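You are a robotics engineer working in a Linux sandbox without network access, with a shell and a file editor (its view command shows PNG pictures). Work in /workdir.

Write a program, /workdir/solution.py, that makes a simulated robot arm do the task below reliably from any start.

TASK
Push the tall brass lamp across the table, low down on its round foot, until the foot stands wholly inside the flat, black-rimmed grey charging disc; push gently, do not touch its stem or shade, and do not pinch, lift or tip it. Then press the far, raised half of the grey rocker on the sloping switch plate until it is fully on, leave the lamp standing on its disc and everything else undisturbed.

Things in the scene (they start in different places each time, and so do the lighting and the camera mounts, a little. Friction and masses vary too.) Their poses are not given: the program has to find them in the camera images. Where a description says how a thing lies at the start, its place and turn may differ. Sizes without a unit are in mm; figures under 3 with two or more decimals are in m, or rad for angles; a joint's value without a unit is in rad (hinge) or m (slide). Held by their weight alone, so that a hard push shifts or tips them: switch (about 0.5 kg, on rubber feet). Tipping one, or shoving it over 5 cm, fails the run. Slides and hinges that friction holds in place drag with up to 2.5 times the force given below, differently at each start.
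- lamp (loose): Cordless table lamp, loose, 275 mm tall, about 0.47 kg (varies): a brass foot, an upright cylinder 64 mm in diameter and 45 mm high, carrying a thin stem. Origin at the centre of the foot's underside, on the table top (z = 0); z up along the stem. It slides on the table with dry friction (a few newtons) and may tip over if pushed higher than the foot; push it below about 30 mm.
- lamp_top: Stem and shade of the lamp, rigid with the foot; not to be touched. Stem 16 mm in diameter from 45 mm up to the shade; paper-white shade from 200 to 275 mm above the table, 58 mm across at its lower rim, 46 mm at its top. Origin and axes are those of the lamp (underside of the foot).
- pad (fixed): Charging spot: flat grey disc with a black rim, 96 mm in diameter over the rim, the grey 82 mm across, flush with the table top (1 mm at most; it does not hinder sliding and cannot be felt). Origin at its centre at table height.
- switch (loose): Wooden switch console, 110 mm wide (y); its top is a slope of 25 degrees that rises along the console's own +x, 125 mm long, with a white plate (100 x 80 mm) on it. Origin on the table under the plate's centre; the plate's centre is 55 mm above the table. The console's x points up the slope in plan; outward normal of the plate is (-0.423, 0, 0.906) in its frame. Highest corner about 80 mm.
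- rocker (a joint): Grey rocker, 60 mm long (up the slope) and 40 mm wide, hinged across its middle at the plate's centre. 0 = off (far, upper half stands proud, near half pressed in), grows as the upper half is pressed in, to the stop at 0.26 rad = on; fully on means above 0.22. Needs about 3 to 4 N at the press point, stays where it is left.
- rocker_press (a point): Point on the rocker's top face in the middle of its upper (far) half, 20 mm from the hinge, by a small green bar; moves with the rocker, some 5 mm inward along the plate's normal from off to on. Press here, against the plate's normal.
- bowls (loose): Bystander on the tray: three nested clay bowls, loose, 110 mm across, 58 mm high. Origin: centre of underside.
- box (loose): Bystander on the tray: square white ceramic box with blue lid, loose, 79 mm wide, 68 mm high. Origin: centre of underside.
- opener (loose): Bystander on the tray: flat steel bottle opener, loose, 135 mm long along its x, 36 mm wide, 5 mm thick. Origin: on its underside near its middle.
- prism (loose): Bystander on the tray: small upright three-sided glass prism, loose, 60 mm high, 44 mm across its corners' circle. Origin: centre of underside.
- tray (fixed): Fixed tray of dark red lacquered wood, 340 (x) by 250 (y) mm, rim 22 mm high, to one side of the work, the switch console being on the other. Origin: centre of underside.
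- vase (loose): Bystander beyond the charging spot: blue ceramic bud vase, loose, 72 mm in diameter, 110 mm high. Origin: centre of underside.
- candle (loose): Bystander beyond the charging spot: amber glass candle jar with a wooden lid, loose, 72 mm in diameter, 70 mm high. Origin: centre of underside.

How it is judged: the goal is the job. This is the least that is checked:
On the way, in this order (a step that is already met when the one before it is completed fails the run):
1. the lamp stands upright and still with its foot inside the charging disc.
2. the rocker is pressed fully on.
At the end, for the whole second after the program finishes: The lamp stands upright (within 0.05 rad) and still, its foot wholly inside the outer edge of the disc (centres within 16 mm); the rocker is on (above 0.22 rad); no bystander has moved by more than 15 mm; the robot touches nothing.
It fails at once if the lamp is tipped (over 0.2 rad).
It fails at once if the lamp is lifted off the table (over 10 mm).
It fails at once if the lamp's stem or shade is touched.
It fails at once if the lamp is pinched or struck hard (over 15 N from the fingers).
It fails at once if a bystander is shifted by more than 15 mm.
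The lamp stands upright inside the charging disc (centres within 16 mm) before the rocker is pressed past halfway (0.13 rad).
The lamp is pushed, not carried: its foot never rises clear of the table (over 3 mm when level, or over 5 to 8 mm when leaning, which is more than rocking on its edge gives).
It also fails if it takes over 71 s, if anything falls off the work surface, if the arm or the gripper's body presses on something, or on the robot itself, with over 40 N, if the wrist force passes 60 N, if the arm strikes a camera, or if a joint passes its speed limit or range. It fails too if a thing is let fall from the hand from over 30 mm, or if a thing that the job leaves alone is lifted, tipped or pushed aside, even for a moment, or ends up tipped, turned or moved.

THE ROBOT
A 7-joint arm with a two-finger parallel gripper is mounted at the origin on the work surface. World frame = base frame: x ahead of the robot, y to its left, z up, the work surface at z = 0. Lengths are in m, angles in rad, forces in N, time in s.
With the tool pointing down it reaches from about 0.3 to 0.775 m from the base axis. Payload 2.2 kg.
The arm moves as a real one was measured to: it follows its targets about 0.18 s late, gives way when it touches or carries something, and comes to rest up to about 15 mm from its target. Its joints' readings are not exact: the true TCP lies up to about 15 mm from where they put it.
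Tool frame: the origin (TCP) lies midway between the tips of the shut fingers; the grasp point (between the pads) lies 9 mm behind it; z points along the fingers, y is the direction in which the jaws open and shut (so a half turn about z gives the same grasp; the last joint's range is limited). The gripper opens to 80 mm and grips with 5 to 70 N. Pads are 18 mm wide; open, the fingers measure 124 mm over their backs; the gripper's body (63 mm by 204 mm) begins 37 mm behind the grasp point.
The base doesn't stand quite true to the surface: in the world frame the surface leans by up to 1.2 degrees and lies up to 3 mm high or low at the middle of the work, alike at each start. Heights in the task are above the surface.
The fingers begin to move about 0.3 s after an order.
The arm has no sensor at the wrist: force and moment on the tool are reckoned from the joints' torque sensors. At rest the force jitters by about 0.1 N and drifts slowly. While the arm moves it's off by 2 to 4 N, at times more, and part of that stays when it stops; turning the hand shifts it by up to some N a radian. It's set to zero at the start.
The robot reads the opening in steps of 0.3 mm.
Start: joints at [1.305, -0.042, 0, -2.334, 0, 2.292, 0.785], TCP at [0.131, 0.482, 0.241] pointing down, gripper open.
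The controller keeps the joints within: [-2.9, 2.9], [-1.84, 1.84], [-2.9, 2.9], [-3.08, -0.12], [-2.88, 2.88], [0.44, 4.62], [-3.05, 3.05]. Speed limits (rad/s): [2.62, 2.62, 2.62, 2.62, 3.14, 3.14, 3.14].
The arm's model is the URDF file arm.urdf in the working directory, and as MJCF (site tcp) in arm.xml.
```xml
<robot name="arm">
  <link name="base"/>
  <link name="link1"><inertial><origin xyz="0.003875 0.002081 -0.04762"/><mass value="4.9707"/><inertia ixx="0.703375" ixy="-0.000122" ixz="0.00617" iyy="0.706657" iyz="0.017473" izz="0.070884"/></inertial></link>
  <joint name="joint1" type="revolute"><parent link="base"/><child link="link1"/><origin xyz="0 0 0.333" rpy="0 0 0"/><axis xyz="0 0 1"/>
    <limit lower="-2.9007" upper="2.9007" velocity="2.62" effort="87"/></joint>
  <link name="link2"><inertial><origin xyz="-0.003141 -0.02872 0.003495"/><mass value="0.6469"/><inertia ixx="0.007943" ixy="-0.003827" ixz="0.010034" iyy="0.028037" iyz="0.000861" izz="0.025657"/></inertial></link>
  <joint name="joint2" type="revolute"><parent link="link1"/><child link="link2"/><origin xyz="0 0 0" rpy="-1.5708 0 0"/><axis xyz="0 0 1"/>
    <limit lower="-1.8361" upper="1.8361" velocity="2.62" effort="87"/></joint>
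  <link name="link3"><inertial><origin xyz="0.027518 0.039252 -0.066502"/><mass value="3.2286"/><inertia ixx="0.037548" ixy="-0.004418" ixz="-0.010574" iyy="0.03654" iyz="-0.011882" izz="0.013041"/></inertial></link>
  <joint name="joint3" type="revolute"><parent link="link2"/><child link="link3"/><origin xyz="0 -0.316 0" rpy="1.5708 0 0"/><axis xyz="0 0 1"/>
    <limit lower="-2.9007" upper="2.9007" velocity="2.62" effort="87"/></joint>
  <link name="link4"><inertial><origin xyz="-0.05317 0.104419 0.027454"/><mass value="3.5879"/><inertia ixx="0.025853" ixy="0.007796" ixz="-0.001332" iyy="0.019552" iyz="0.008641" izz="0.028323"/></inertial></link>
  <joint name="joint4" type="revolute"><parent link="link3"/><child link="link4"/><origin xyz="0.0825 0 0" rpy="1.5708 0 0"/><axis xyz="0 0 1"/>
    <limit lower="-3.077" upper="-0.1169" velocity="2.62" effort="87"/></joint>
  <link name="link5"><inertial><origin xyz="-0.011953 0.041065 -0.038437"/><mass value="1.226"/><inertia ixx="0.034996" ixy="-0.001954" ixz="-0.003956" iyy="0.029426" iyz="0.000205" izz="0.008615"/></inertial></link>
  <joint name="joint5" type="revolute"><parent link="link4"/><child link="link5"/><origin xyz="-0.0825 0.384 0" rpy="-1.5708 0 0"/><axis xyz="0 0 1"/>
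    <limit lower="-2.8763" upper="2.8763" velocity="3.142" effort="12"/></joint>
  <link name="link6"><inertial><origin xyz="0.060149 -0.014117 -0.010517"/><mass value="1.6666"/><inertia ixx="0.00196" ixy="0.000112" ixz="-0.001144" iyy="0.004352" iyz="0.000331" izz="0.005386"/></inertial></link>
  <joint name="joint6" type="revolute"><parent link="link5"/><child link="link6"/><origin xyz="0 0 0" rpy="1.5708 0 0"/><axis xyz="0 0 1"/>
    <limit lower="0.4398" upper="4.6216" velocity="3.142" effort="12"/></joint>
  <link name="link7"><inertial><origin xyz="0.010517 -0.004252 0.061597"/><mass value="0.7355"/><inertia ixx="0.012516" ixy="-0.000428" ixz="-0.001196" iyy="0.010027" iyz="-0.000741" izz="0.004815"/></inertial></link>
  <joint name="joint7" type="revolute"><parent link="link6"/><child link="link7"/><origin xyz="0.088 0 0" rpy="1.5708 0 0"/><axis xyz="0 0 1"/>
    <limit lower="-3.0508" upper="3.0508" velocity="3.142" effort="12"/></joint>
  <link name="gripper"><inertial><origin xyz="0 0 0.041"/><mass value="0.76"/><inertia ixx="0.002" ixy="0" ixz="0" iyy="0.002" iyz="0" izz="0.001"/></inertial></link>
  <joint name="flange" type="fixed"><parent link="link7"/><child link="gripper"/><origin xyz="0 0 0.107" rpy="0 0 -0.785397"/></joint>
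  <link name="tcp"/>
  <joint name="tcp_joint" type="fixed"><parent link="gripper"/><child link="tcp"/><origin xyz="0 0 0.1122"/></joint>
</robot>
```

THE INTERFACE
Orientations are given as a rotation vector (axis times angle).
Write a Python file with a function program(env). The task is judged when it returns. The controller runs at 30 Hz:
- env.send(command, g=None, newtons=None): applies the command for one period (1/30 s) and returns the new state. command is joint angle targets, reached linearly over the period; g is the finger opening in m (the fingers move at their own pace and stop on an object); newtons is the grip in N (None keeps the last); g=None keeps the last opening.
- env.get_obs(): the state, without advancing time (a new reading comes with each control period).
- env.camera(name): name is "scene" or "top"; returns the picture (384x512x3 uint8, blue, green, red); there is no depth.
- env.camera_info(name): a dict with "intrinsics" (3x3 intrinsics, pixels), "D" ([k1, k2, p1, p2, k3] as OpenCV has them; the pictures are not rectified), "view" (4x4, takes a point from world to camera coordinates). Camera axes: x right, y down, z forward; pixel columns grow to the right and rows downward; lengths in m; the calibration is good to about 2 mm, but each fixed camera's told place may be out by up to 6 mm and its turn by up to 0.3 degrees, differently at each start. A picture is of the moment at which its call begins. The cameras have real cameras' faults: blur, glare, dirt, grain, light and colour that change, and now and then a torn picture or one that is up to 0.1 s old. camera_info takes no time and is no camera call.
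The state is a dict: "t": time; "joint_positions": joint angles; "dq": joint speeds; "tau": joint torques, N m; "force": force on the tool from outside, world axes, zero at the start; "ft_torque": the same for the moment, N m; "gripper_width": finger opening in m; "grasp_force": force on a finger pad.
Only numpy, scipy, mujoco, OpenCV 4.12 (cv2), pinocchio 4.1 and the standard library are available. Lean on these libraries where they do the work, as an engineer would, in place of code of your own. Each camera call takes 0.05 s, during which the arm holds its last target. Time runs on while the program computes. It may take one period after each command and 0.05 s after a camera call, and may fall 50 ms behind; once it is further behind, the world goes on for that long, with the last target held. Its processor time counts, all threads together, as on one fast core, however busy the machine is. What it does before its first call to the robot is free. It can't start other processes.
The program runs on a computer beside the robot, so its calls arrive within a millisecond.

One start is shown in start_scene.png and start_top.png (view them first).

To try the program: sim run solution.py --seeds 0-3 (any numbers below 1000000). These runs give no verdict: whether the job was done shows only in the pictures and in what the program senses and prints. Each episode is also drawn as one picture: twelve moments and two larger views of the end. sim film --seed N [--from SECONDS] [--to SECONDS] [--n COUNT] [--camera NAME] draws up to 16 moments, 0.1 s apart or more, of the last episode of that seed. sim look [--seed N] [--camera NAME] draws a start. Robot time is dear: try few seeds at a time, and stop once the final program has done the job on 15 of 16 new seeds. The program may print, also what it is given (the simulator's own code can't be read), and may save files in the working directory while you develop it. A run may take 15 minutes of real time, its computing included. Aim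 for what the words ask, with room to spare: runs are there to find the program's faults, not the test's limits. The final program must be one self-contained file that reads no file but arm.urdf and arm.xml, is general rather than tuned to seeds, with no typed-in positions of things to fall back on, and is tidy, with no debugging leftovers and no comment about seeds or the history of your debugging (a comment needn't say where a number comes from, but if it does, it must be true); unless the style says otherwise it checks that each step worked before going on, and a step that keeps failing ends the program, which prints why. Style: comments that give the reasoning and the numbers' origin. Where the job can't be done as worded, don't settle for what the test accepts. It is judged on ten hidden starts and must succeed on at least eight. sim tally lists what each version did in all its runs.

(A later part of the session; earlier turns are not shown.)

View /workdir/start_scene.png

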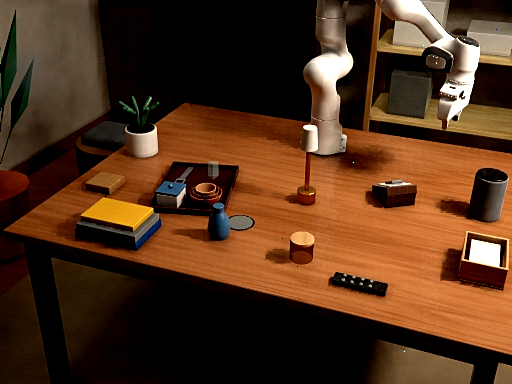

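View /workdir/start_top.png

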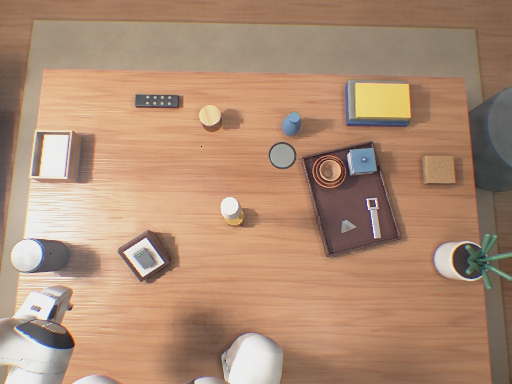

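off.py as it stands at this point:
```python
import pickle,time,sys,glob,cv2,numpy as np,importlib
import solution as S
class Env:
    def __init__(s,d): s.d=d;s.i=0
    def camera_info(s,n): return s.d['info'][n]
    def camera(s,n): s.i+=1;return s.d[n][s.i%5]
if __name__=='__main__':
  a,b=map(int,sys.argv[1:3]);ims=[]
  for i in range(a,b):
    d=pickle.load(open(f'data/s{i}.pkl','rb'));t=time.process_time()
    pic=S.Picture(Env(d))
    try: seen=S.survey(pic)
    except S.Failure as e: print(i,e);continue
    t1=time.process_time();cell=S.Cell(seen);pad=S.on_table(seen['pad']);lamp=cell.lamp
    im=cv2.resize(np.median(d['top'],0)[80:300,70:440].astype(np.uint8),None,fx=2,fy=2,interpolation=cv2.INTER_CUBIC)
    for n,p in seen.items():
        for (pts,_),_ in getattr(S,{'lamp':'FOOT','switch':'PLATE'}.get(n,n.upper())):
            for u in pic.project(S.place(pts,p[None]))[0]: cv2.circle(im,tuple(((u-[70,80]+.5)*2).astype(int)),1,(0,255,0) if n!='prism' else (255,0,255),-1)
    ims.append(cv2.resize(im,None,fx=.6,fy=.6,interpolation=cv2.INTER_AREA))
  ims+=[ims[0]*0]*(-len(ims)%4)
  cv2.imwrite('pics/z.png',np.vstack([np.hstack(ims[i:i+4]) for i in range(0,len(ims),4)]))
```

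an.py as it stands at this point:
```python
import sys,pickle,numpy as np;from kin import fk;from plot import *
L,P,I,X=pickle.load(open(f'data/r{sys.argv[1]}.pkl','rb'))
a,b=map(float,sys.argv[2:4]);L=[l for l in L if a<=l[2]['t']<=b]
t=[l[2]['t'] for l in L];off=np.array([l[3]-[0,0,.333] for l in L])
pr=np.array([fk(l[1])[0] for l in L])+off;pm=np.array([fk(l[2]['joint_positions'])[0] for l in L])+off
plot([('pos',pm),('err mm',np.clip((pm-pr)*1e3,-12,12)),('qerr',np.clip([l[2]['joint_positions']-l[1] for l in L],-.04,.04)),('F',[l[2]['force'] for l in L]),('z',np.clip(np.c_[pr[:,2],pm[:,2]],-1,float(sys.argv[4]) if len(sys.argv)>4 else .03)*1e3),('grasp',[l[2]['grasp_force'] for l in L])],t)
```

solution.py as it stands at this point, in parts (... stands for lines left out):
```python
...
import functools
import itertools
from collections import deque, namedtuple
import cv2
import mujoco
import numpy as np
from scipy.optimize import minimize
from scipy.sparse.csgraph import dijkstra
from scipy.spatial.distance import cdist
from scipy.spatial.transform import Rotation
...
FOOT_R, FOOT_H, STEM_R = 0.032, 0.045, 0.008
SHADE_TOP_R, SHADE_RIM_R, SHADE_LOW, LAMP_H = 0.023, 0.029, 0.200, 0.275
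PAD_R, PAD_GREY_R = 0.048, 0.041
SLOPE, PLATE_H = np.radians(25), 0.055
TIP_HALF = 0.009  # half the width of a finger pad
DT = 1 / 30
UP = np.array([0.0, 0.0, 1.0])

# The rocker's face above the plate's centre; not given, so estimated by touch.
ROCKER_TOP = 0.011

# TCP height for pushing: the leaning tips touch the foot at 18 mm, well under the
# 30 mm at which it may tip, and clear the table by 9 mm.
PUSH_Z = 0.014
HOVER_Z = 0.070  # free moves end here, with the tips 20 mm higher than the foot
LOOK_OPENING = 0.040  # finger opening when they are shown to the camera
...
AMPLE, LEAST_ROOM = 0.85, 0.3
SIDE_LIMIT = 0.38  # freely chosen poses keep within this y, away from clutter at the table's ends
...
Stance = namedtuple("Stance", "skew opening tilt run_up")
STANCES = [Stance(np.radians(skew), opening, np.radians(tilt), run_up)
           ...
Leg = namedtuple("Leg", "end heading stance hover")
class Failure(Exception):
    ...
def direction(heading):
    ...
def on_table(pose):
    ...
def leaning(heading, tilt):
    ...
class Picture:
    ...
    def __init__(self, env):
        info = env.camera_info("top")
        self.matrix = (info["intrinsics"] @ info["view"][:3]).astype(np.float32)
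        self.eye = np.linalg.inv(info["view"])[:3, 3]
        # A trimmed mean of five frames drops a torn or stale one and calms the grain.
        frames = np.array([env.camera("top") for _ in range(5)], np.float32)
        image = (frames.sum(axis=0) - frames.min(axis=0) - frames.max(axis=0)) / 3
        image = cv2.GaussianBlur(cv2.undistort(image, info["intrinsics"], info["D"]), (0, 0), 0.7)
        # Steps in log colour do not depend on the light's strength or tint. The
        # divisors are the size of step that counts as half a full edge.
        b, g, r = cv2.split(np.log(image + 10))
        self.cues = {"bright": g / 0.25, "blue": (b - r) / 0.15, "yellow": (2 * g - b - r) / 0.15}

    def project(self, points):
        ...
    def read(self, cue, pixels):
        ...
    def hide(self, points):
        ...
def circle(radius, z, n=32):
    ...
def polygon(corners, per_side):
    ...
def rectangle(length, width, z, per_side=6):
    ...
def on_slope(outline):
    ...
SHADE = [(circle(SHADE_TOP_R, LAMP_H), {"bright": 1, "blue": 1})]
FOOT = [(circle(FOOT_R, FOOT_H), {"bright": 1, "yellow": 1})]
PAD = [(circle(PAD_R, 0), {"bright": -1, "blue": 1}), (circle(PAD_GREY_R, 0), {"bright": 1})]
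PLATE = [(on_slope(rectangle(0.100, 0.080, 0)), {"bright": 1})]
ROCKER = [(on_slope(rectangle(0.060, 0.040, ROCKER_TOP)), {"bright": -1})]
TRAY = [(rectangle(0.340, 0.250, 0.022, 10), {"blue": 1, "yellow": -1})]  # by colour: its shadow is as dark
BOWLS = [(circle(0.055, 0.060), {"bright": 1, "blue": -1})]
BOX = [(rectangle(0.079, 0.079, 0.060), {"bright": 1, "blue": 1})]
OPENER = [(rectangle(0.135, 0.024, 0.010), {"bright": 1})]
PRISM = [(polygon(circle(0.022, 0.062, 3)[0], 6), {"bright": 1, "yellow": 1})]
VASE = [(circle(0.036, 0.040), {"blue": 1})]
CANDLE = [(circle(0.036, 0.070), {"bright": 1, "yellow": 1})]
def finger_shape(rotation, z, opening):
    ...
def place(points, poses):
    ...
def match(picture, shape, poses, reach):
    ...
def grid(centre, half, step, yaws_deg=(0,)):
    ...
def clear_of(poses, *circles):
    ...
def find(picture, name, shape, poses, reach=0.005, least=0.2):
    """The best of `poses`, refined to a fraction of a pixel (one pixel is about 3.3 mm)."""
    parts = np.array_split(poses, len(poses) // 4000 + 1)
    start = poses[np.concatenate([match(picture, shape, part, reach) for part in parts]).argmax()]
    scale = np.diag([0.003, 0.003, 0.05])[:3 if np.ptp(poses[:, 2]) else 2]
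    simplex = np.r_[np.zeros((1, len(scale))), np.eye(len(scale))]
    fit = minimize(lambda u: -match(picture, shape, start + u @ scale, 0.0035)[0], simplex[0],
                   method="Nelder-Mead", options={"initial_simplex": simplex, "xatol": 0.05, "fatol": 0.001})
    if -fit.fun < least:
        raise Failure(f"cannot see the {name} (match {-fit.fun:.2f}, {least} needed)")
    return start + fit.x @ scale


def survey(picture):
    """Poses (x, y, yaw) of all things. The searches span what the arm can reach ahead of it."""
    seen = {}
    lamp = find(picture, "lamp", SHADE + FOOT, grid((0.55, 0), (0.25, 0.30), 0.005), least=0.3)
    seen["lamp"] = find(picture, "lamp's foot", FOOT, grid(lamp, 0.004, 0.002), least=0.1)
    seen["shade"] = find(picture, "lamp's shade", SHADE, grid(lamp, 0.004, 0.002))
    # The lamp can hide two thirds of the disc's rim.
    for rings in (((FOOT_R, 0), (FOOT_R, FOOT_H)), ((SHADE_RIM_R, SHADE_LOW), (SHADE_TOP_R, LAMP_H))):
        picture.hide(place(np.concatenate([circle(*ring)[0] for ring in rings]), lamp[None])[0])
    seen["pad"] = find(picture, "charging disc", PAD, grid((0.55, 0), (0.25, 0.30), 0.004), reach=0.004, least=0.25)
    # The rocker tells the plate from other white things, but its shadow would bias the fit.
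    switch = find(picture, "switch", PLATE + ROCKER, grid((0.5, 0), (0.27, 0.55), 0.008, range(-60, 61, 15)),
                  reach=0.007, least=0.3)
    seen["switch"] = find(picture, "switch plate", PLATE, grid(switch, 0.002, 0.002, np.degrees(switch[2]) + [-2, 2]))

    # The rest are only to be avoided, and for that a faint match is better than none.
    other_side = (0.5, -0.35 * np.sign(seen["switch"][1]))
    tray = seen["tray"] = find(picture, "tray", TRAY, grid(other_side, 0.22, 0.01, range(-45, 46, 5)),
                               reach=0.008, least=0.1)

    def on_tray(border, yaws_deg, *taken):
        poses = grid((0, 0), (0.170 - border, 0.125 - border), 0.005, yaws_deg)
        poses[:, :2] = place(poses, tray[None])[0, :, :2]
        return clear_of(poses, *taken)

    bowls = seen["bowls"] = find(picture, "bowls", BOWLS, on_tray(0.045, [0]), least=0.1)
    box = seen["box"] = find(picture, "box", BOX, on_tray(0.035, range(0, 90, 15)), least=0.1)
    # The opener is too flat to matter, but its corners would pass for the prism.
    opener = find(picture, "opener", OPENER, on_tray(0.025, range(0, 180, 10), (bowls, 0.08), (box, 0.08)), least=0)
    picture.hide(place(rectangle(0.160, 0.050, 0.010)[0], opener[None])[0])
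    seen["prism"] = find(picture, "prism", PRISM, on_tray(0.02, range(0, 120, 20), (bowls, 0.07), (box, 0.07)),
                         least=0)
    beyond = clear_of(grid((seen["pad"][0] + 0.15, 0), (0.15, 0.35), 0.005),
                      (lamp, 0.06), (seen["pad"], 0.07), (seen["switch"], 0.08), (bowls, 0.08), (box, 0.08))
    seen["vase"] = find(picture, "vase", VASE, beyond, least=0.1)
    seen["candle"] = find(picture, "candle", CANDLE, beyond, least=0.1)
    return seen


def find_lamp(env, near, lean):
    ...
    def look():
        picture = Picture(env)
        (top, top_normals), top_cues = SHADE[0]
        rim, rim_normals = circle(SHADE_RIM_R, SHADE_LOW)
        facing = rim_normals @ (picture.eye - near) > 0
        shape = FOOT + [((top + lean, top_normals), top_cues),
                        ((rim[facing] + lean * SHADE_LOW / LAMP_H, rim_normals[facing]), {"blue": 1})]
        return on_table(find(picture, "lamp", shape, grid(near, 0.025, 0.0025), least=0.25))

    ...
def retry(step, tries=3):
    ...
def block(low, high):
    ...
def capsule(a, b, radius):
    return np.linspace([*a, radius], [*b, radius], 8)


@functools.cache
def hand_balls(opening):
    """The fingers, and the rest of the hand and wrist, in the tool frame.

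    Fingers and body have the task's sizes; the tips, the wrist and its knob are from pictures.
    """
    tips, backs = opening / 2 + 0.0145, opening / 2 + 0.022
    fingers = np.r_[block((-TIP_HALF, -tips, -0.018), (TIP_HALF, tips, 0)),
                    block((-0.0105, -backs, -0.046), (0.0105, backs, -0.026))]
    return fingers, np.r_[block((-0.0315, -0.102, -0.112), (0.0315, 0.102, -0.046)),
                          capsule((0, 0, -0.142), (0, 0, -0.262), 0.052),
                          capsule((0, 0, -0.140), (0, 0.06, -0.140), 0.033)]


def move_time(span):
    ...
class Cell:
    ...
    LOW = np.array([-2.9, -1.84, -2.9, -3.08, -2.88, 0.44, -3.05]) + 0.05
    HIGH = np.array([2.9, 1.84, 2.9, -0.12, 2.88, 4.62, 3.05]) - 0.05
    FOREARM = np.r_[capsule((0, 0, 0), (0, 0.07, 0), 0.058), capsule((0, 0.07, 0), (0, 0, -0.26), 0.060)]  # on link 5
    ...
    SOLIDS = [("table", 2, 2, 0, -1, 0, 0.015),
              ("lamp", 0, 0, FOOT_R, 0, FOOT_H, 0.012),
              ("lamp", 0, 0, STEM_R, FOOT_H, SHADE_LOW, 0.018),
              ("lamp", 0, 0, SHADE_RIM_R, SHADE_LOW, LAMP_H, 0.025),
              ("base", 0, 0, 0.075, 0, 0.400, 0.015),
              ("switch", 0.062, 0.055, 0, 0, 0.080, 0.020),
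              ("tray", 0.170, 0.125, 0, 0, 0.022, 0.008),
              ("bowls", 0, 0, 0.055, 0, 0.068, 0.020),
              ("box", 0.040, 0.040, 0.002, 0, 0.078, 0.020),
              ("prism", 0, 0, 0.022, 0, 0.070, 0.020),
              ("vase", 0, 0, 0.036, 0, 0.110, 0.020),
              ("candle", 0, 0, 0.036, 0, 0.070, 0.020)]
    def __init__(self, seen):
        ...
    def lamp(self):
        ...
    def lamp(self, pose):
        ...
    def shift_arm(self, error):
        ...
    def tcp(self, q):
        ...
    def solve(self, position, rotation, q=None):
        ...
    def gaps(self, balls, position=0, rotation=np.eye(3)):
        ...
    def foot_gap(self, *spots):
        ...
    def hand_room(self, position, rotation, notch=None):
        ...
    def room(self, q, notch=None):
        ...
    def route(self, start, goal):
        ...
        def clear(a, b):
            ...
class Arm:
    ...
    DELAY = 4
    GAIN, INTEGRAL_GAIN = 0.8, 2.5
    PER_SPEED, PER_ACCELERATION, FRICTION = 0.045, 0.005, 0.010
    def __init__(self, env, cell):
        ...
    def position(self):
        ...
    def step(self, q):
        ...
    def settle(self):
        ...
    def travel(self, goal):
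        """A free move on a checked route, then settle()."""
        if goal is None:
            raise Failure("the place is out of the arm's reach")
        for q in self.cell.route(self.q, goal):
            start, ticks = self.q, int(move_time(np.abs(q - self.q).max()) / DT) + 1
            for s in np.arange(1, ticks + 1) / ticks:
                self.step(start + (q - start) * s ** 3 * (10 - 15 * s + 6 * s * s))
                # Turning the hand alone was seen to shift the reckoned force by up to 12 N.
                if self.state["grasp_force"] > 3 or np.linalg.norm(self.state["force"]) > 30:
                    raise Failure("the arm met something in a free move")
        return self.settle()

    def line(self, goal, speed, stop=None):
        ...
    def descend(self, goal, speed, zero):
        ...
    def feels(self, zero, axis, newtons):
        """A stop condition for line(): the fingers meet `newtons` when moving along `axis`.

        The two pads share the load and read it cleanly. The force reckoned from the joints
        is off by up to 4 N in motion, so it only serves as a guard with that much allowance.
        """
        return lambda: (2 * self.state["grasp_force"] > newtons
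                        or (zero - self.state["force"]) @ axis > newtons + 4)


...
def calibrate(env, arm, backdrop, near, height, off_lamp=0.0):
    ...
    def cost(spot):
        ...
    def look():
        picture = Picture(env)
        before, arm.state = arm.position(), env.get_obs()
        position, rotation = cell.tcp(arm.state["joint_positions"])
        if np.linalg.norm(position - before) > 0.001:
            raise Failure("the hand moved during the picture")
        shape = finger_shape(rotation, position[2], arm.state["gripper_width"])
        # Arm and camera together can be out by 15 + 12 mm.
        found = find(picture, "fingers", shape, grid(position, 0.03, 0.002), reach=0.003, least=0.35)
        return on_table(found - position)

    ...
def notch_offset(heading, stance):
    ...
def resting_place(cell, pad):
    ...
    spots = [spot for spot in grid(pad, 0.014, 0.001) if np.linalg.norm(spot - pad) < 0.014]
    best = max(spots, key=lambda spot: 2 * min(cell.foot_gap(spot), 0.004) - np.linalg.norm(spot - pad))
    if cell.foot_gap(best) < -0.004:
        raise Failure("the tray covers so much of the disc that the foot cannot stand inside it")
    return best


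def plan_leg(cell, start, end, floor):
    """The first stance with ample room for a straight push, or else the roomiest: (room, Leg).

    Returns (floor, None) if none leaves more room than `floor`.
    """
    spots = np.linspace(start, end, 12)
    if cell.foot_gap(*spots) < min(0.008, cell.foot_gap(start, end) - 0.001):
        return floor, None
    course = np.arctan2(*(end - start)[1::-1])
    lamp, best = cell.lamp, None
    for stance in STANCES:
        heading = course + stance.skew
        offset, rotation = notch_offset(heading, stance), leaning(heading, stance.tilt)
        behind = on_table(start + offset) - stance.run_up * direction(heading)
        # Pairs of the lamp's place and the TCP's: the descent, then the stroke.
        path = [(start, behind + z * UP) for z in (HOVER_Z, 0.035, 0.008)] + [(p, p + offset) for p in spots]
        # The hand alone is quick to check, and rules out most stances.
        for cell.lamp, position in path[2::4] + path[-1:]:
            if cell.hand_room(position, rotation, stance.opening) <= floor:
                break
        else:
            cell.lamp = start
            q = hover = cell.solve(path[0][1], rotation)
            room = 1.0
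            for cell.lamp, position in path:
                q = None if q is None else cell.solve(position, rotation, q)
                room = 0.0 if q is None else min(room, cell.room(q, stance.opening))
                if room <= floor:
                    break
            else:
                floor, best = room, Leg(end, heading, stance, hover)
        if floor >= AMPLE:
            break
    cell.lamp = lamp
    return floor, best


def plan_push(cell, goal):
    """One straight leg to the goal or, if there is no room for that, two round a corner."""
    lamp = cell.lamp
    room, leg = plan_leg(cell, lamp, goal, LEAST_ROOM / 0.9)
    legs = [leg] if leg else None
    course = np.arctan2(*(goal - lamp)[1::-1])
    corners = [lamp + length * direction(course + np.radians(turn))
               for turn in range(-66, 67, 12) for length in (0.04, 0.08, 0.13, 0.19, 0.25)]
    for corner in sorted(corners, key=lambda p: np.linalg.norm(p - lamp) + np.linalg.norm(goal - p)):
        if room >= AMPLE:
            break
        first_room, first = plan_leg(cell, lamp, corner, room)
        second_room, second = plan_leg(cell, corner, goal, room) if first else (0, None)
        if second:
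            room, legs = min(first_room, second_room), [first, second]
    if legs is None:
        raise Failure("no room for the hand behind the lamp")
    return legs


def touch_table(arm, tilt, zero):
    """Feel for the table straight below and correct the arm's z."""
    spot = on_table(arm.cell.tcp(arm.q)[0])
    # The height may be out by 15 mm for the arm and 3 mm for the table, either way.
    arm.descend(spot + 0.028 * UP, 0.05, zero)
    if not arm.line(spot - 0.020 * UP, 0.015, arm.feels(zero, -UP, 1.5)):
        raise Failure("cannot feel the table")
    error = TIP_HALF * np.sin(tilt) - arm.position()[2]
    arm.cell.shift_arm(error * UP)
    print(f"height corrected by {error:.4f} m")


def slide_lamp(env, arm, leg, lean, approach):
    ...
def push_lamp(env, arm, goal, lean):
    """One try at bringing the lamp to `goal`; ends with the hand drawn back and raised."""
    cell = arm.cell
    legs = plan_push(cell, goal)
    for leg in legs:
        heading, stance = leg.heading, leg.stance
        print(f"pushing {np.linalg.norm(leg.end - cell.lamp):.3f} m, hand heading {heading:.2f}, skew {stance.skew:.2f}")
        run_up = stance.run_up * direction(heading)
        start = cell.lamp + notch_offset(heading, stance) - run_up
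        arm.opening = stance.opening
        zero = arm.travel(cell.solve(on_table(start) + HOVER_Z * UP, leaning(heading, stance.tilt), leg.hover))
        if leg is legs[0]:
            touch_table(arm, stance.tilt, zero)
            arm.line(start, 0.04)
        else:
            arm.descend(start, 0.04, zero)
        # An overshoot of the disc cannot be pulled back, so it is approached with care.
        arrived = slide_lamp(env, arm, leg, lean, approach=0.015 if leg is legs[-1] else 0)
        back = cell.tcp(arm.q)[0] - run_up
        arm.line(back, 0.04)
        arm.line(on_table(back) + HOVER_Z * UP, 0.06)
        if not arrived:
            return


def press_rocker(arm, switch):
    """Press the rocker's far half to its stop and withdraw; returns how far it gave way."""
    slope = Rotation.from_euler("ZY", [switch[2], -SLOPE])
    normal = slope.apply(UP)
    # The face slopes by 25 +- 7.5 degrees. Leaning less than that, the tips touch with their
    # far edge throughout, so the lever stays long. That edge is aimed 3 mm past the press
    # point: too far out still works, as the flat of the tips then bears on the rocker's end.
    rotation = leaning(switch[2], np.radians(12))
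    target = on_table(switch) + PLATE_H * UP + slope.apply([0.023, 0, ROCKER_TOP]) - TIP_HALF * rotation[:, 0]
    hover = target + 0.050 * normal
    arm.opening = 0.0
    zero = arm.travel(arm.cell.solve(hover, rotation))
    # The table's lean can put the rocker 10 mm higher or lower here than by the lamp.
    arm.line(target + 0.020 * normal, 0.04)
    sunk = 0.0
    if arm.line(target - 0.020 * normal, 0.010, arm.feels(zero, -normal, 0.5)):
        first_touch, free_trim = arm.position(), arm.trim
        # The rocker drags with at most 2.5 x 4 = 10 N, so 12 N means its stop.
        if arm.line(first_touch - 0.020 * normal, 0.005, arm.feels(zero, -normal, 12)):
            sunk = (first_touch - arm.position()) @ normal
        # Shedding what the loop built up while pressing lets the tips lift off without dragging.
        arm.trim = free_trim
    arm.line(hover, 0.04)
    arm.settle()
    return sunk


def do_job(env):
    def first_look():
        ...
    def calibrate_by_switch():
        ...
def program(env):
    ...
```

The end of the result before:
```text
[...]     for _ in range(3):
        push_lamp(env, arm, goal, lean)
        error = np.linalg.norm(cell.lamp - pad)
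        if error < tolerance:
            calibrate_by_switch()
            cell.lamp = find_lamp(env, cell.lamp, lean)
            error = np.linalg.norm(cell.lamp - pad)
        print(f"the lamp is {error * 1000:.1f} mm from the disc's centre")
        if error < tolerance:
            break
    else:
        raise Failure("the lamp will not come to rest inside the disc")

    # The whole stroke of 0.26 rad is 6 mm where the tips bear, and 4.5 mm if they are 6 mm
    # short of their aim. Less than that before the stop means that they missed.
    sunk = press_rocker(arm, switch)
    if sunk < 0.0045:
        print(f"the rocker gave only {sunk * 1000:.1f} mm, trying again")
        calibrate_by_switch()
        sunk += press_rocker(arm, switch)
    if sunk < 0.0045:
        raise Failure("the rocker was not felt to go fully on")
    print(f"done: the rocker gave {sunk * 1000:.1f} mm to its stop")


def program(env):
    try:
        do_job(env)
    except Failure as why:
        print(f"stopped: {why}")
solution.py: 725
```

```bash
cd /workdir; export OMP_NUM_THREADS=1; cat > mg.py <<'E'
from off import *;import itertools,glob;from multiprocessing import Pool
F=S.find
def one(i):
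    sc={}
    def f(p,n,sh,g,**k):
        r=F(p,n,sh,g,**k);sc[n]=(round(float(S.match(p,sh,r,.0035)[0]),2),i,k.get('least',.2));return r
    S.find=f;S.survey(S.Picture(Env(pickle.load(open(f'data/s{i}.pkl','rb')))));return sc
if __name__=='__main__':
    R=Pool(4).map(one,range(100))
    for n in R[0]: print(n,sorted(r[n] for r in R)[:3])
    for fn in('9791','6774','7662','7380','4400','6930'):
        L=pickle.load(open(f'data/r{fn}.pkl','rb'))[0];k=[i for i,l in enumerate(L) if l[4]=='touch_table'];z=np.mean([l[2]['force'] for l in L[k[0]-6:k[0]]],0)
        print(fn,'wrist dev up %.1f'%max(L[i][2]['force'][2]-z[2] for i in k if L[i][2]['grasp_force']==0),'max free |F| %.1f'%max(np.linalg.norm(l[2]['force']) for l in L if l[2]['grasp_force']==0))
E
python3 mg.py; python3 an.py 6930 31 38 .09
```

View /workdir/pics/p.png

```text
lamp [(0.37, 72, 0.3), (0.39, 39, 0.3), (0.39, 89, 0.3)]
lamp's foot [(0.25, 72, 0.1), (0.26, 89, 0.1), (0.29, 39, 0.1)]
lamp's shade [(0.44, 99, 0.2), (0.46, 11, 0.2), (0.46, 57, 0.2)]
charging disc [(0.41, 22, 0.25), (0.46, 0, 0.25), (0.46, 30, 0.25)]
switch [(0.42, 45, 0.3), (0.48, 65, 0.3), (0.51, 72, 0.3)]
switch plate [(0.6, 45, 0.2), (0.64, 79, 0.2), (0.66, 72, 0.2)]
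tray [(0.24, 72, 0.1), (0.28, 11, 0.1), (0.29, 89, 0.1)]
bowls [(0.3, 11, 0.1), (0.39, 71, 0.1), (0.42, 72, 0.1)]
box [(0.41, 97, 0.1), (0.45, 47, 0.1), (0.45, 73, 0.1)]
opener [(0.45, 11, 0), (0.52, 97, 0), (0.56, 72, 0)]
prism [(0.1, 11, 0), (0.27, 41, 0), (0.32, 71, 0)]
vase [(0.47, 72, 0.1), (0.53, 88, 0.1), (0.55, 68, 0.1)]
candle [(0.41, 81, 0.1), (0.44, 49, 0.1), (0.45, 0, 0.1)]
9791 wrist dev up 2.2 max free |F| 11.2
6774 wrist dev up 2.2 max free |F| 6.9
7662 wrist dev up 1.2 max free |F| 4.9
7380 wrist dev up 0.2 max free |F| 7.3
4400 wrist dev up 2.0 max free |F| 4.5
6930 wrist dev up 1.3 max free |F| 10.3
```

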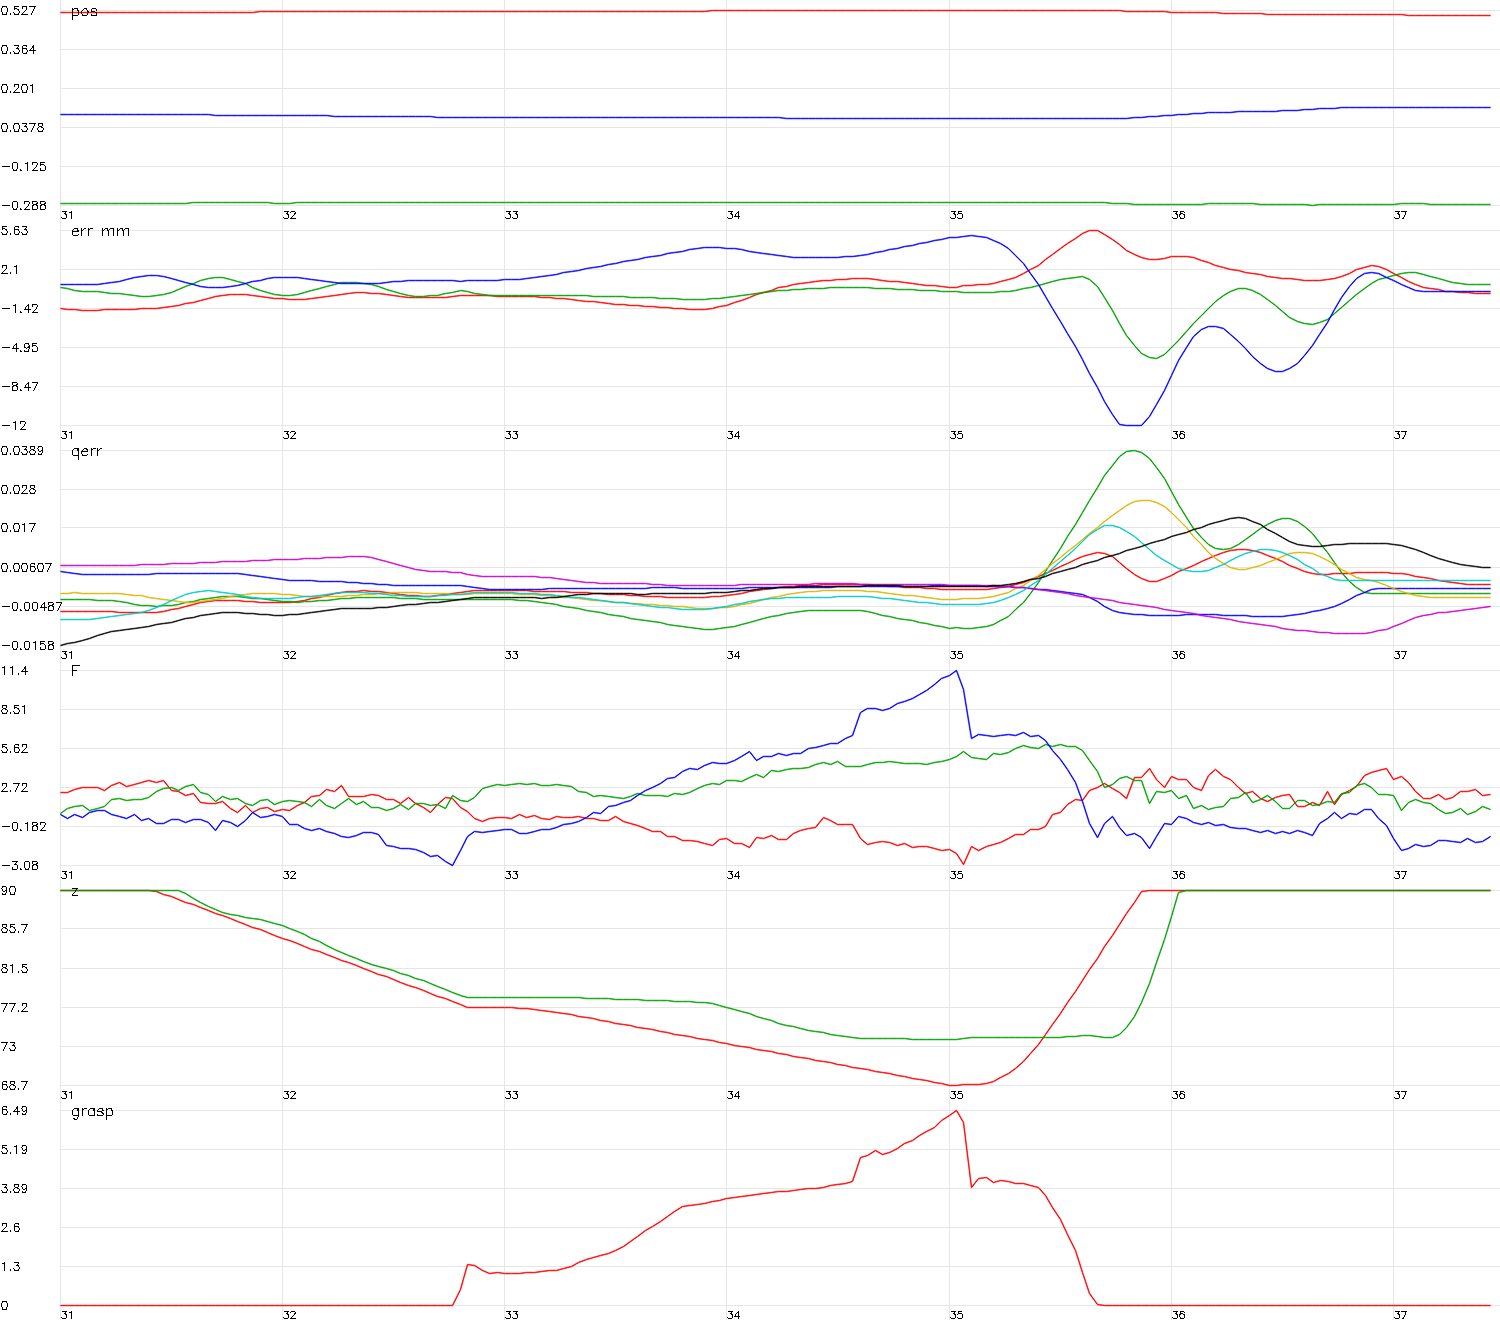

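```bash
cd /workdir; export OMP_NUM_THREADS=1; python3 - <<'E'
s=open('solution.py').read()
def rep(a,b):
    global s
    assert a in s,a
    s=s.replace(a,b)
def span(a,b,t):
    global s
    i=s.index(a);j=s.index(b,i);s=s[:i]+t+s[j:]
rep("(0.25, 0.30), 0.005), least=0.3)","(0.25, 0.30), 0.005))");rep("reach=0.004, least=0.25)","reach=0.004)");rep("reach=0.007, least=0.3)","reach=0.007)")
rep("grid(near, 0.025, 0.0025), least=0.25)","grid(near, 0.025, 0.0025))");rep("reach=0.003, least=0.35)","reach=0.003, least=0.3)")
rep('''    """The best of `poses`, refined to a fraction of a pixel (one pixel is about 3.3 mm)."""''','''    """The best of `poses`, refined to a fraction of a pixel (one pixel is about 3.3 mm).

    A thing in plain view scores 0.4 to 0.7; below `least` it counts as not seen.
    """''')
rep("Steps in log colour do not depend on","Steps in log colour hardly depend on")
rep("not given, so estimated by touch","not given, so estimated roughly by touch")
rep("the tips, the wrist and its knob are from pictures.","tips, wrist and its knob are estimates checked in pictures.")
rep("Turning the hand alone was seen to shift the reckoned force by up to 12 N.","Free moves alone were seen to shift the reckoned force by over 10 N.")
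rep('''is off by up to 4 N in motion, so it only serves as a guard with that much allowance.''','''is off by 4 N or more in motion, so it only serves as a guard, with 7 N of allowance.''');rep("> newtons + 4)","> newtons + 7)")
rep('''    if not arm.line(spot - 0.020 * UP, 0.015, arm.feels(zero, -UP, 1.5)):
        raise Failure("cannot feel the table")
''','''    if not arm.line(spot - 0.020 * UP, 0.015, arm.feels(zero, -UP, 1.5)) or arm.state["grasp_force"] < 0.1:
        raise Failure("the fingertips do not feel the table")
''')
rep("so 12 N means its stop","so 14 N means its stop");rep("arm.feels(zero, -normal, 12)","arm.feels(zero, -normal, 14)")
rep("The face slopes by 25 +- 7.5 degrees.","The face slopes by about 25 +- 7.5 degrees.")
rep('''        print(f"pushing {np.linalg.norm(leg.end - cell.lamp):.3f} m, hand heading {heading:.2f}, skew {stance.skew:.2f}")
''','''        print(f"pushing the lamp {np.linalg.norm(leg.end - cell.lamp):.3f} m, hand skewed {stance.skew:.2f} rad")
''')
span('def plan_leg','def plan_push','''def try_stance(cell, spots, heading, stance, floor):
    """The least room in a push through `spots` and the joints at its hover; None if not above `floor`."""
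    offset, rotation = notch_offset(heading, stance), leaning(heading, stance.tilt)
    behind = on_table(spots[0] + offset) - stance.run_up * direction(heading)
    # Pairs of the lamp's place and the TCP's: the descent, then the stroke.
    path = [(spots[0], behind + z * UP) for z in (HOVER_Z, 0.035, 0.008)] + [(p, p + offset) for p in spots]
    # The hand alone is quick to check, and rules out most stances.
    for lamp, position in path[2::4]:
        cell.lamp = lamp
        if cell.hand_room(position, rotation, stance.opening) <= floor:
            return None
    room, joints = 1.0, []
    for lamp, position in path:
        cell.lamp = lamp
        q = cell.solve(position, rotation, joints[-1] if joints else None)
        room = 0.0 if q is None else min(room, cell.room(q, stance.opening))
        if room <= floor:
            return None
        joints.append(q)
    return room, joints[0]


def plan_leg(cell, start, end, floor):
    """The first stance with ample room for a straight push, or else the roomiest: (room, Leg).

    Returns (floor, None) if none leaves more room than `floor`.
    """
    spots = np.linspace(start, end, 12)
    # The foot keeps 8 mm from things on its way, unless its start or end is tighter than that.
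    if cell.foot_gap(*spots) < min(0.008, cell.foot_gap(start, end) - 0.001):
        return floor, None
    course = np.arctan2(end[1] - start[1], end[0] - start[0])
    lamp, best = cell.lamp, None
    for stance in STANCES:
        if found := try_stance(cell, spots, course + stance.skew, stance, floor):
            floor, hover = found
            best = Leg(end, course + stance.skew, stance, hover)
        if floor >= AMPLE:
            break
    cell.lamp = lamp  # the trials moved it in the model
    return floor, best


''')
rep("np.arctan2(*(goal - lamp)[1::-1])","np.arctan2(goal[1] - lamp[1], goal[0] - lamp[0])")
open('solution.py','w').write(s)
E
awk 'length>120{print FILENAME": "FNR}' solution.py; for k in 0 25 50 75; do python3 dry.py $k $((k+25)) > d$k.log & done; wait; cat d0.log d25.log d50.log d75.log | awk '$3>54 || /stopped/'; cat d0.log d25.log d50.log d75.log | wc -l; md5sum solution.py; sim run solution.py --seeds 1000-1003
```

```text
12 T 55 cpu 3.0 v 1.27 2 2 2 3 2 []
28 T 62 cpu 2.8 v 1.29 1 3 3 2 2 []
38 T 58 cpu 4.8 v 1.30 1 3 2 2 2 []
76 T 60 cpu 3.6 v 1.29 2 3 2 2 2 []
95 T 57 cpu 4.2 v 1.30 2 2 2 2 2 []
100
3ca61f77e8b0c11dda2eb2934059dae8  solution.py
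seed 1000: ran (45.83 s, 0.9 s of it while the program computed)
  peaks (forces smoothed over 0.04 s; joint_speed as a share of its limit): {'wrist_N': 14.98, 'joint_speed': 0.4}
  printed:
    fingertips corrected by [-0.0023 -0.0009] m
    pushing the lamp 0.235 m, hand skewed 0.00 rad
    height corrected by -0.0009 m
    fingertips corrected by [ 0.0028 -0.0007] m
    the lamp is 1.2 mm from the disc's centre
    done: the rocker gave 6.9 mm to its stop
seed 1001: ran (40.96 s, 0.54 s of it while the program computed)
  peaks (forces smoothed over 0.04 s; joint_speed as a share of its limit): {'wrist_N': 15.5, 'joint_speed': 0.42}
  printed:
    fingertips corrected by [-0.0044 -0.0065] m
    pushing the lamp 0.140 m, hand skewed 0.00 rad
    height corrected by -0.0032 m
    fingertips corrected by [ 0.0018 -0.0026] m
    the lamp is 0.6 mm from the disc's centre
    done: the rocker gave 6.3 mm to its stop
seed 1002: ran (43.99 s, 0.56 s of it while the program computed)
  peaks (forces smoothed over 0.04 s; joint_speed as a share of its limit): {'wrist_N': 15.15, 'joint_speed': 0.43}
  printed:
    fingertips corrected by [-0.0014 -0.0032] m
    pushing the lamp 0.176 m, hand skewed 0.00 rad
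    height corrected by -0.0042 m
    fingertips corrected by [ 0.0009 -0.0034] m
    the lamp is 0.6 mm from the disc's centre
    done: the rocker gave 6.4 mm to its stop
seed 1003: ran (43.74 s, 0.91 s of it while the program computed)
  peaks (forces smoothed over 0.04 s; joint_speed as a share of its limit): {'wrist_N': 15.09, 'joint_speed': 0.45}
  printed:
    fingertips corrected by [-0.0045  0.0054] m
    pushing the lamp 0.167 m, hand skewed -0.63 rad
    height corrected by -0.0040 m
    fingertips corrected by [ 0.0024 -0.0062] m
    the lamp is 0.6 mm from the disc's centre
    done: the rocker gave 6.5 mm to its stop
seed 1000 drawn, picture: /workdir/pics/film_120_1000.png
seed 1001 drawn, picture: /workdir/pics/film_120_1001.png
seed 1002 drawn, picture: /workdir/pics/film_120_1002.png
seed 1003 drawn, picture: /workdir/pics/film_120_1003.png
4 run
```

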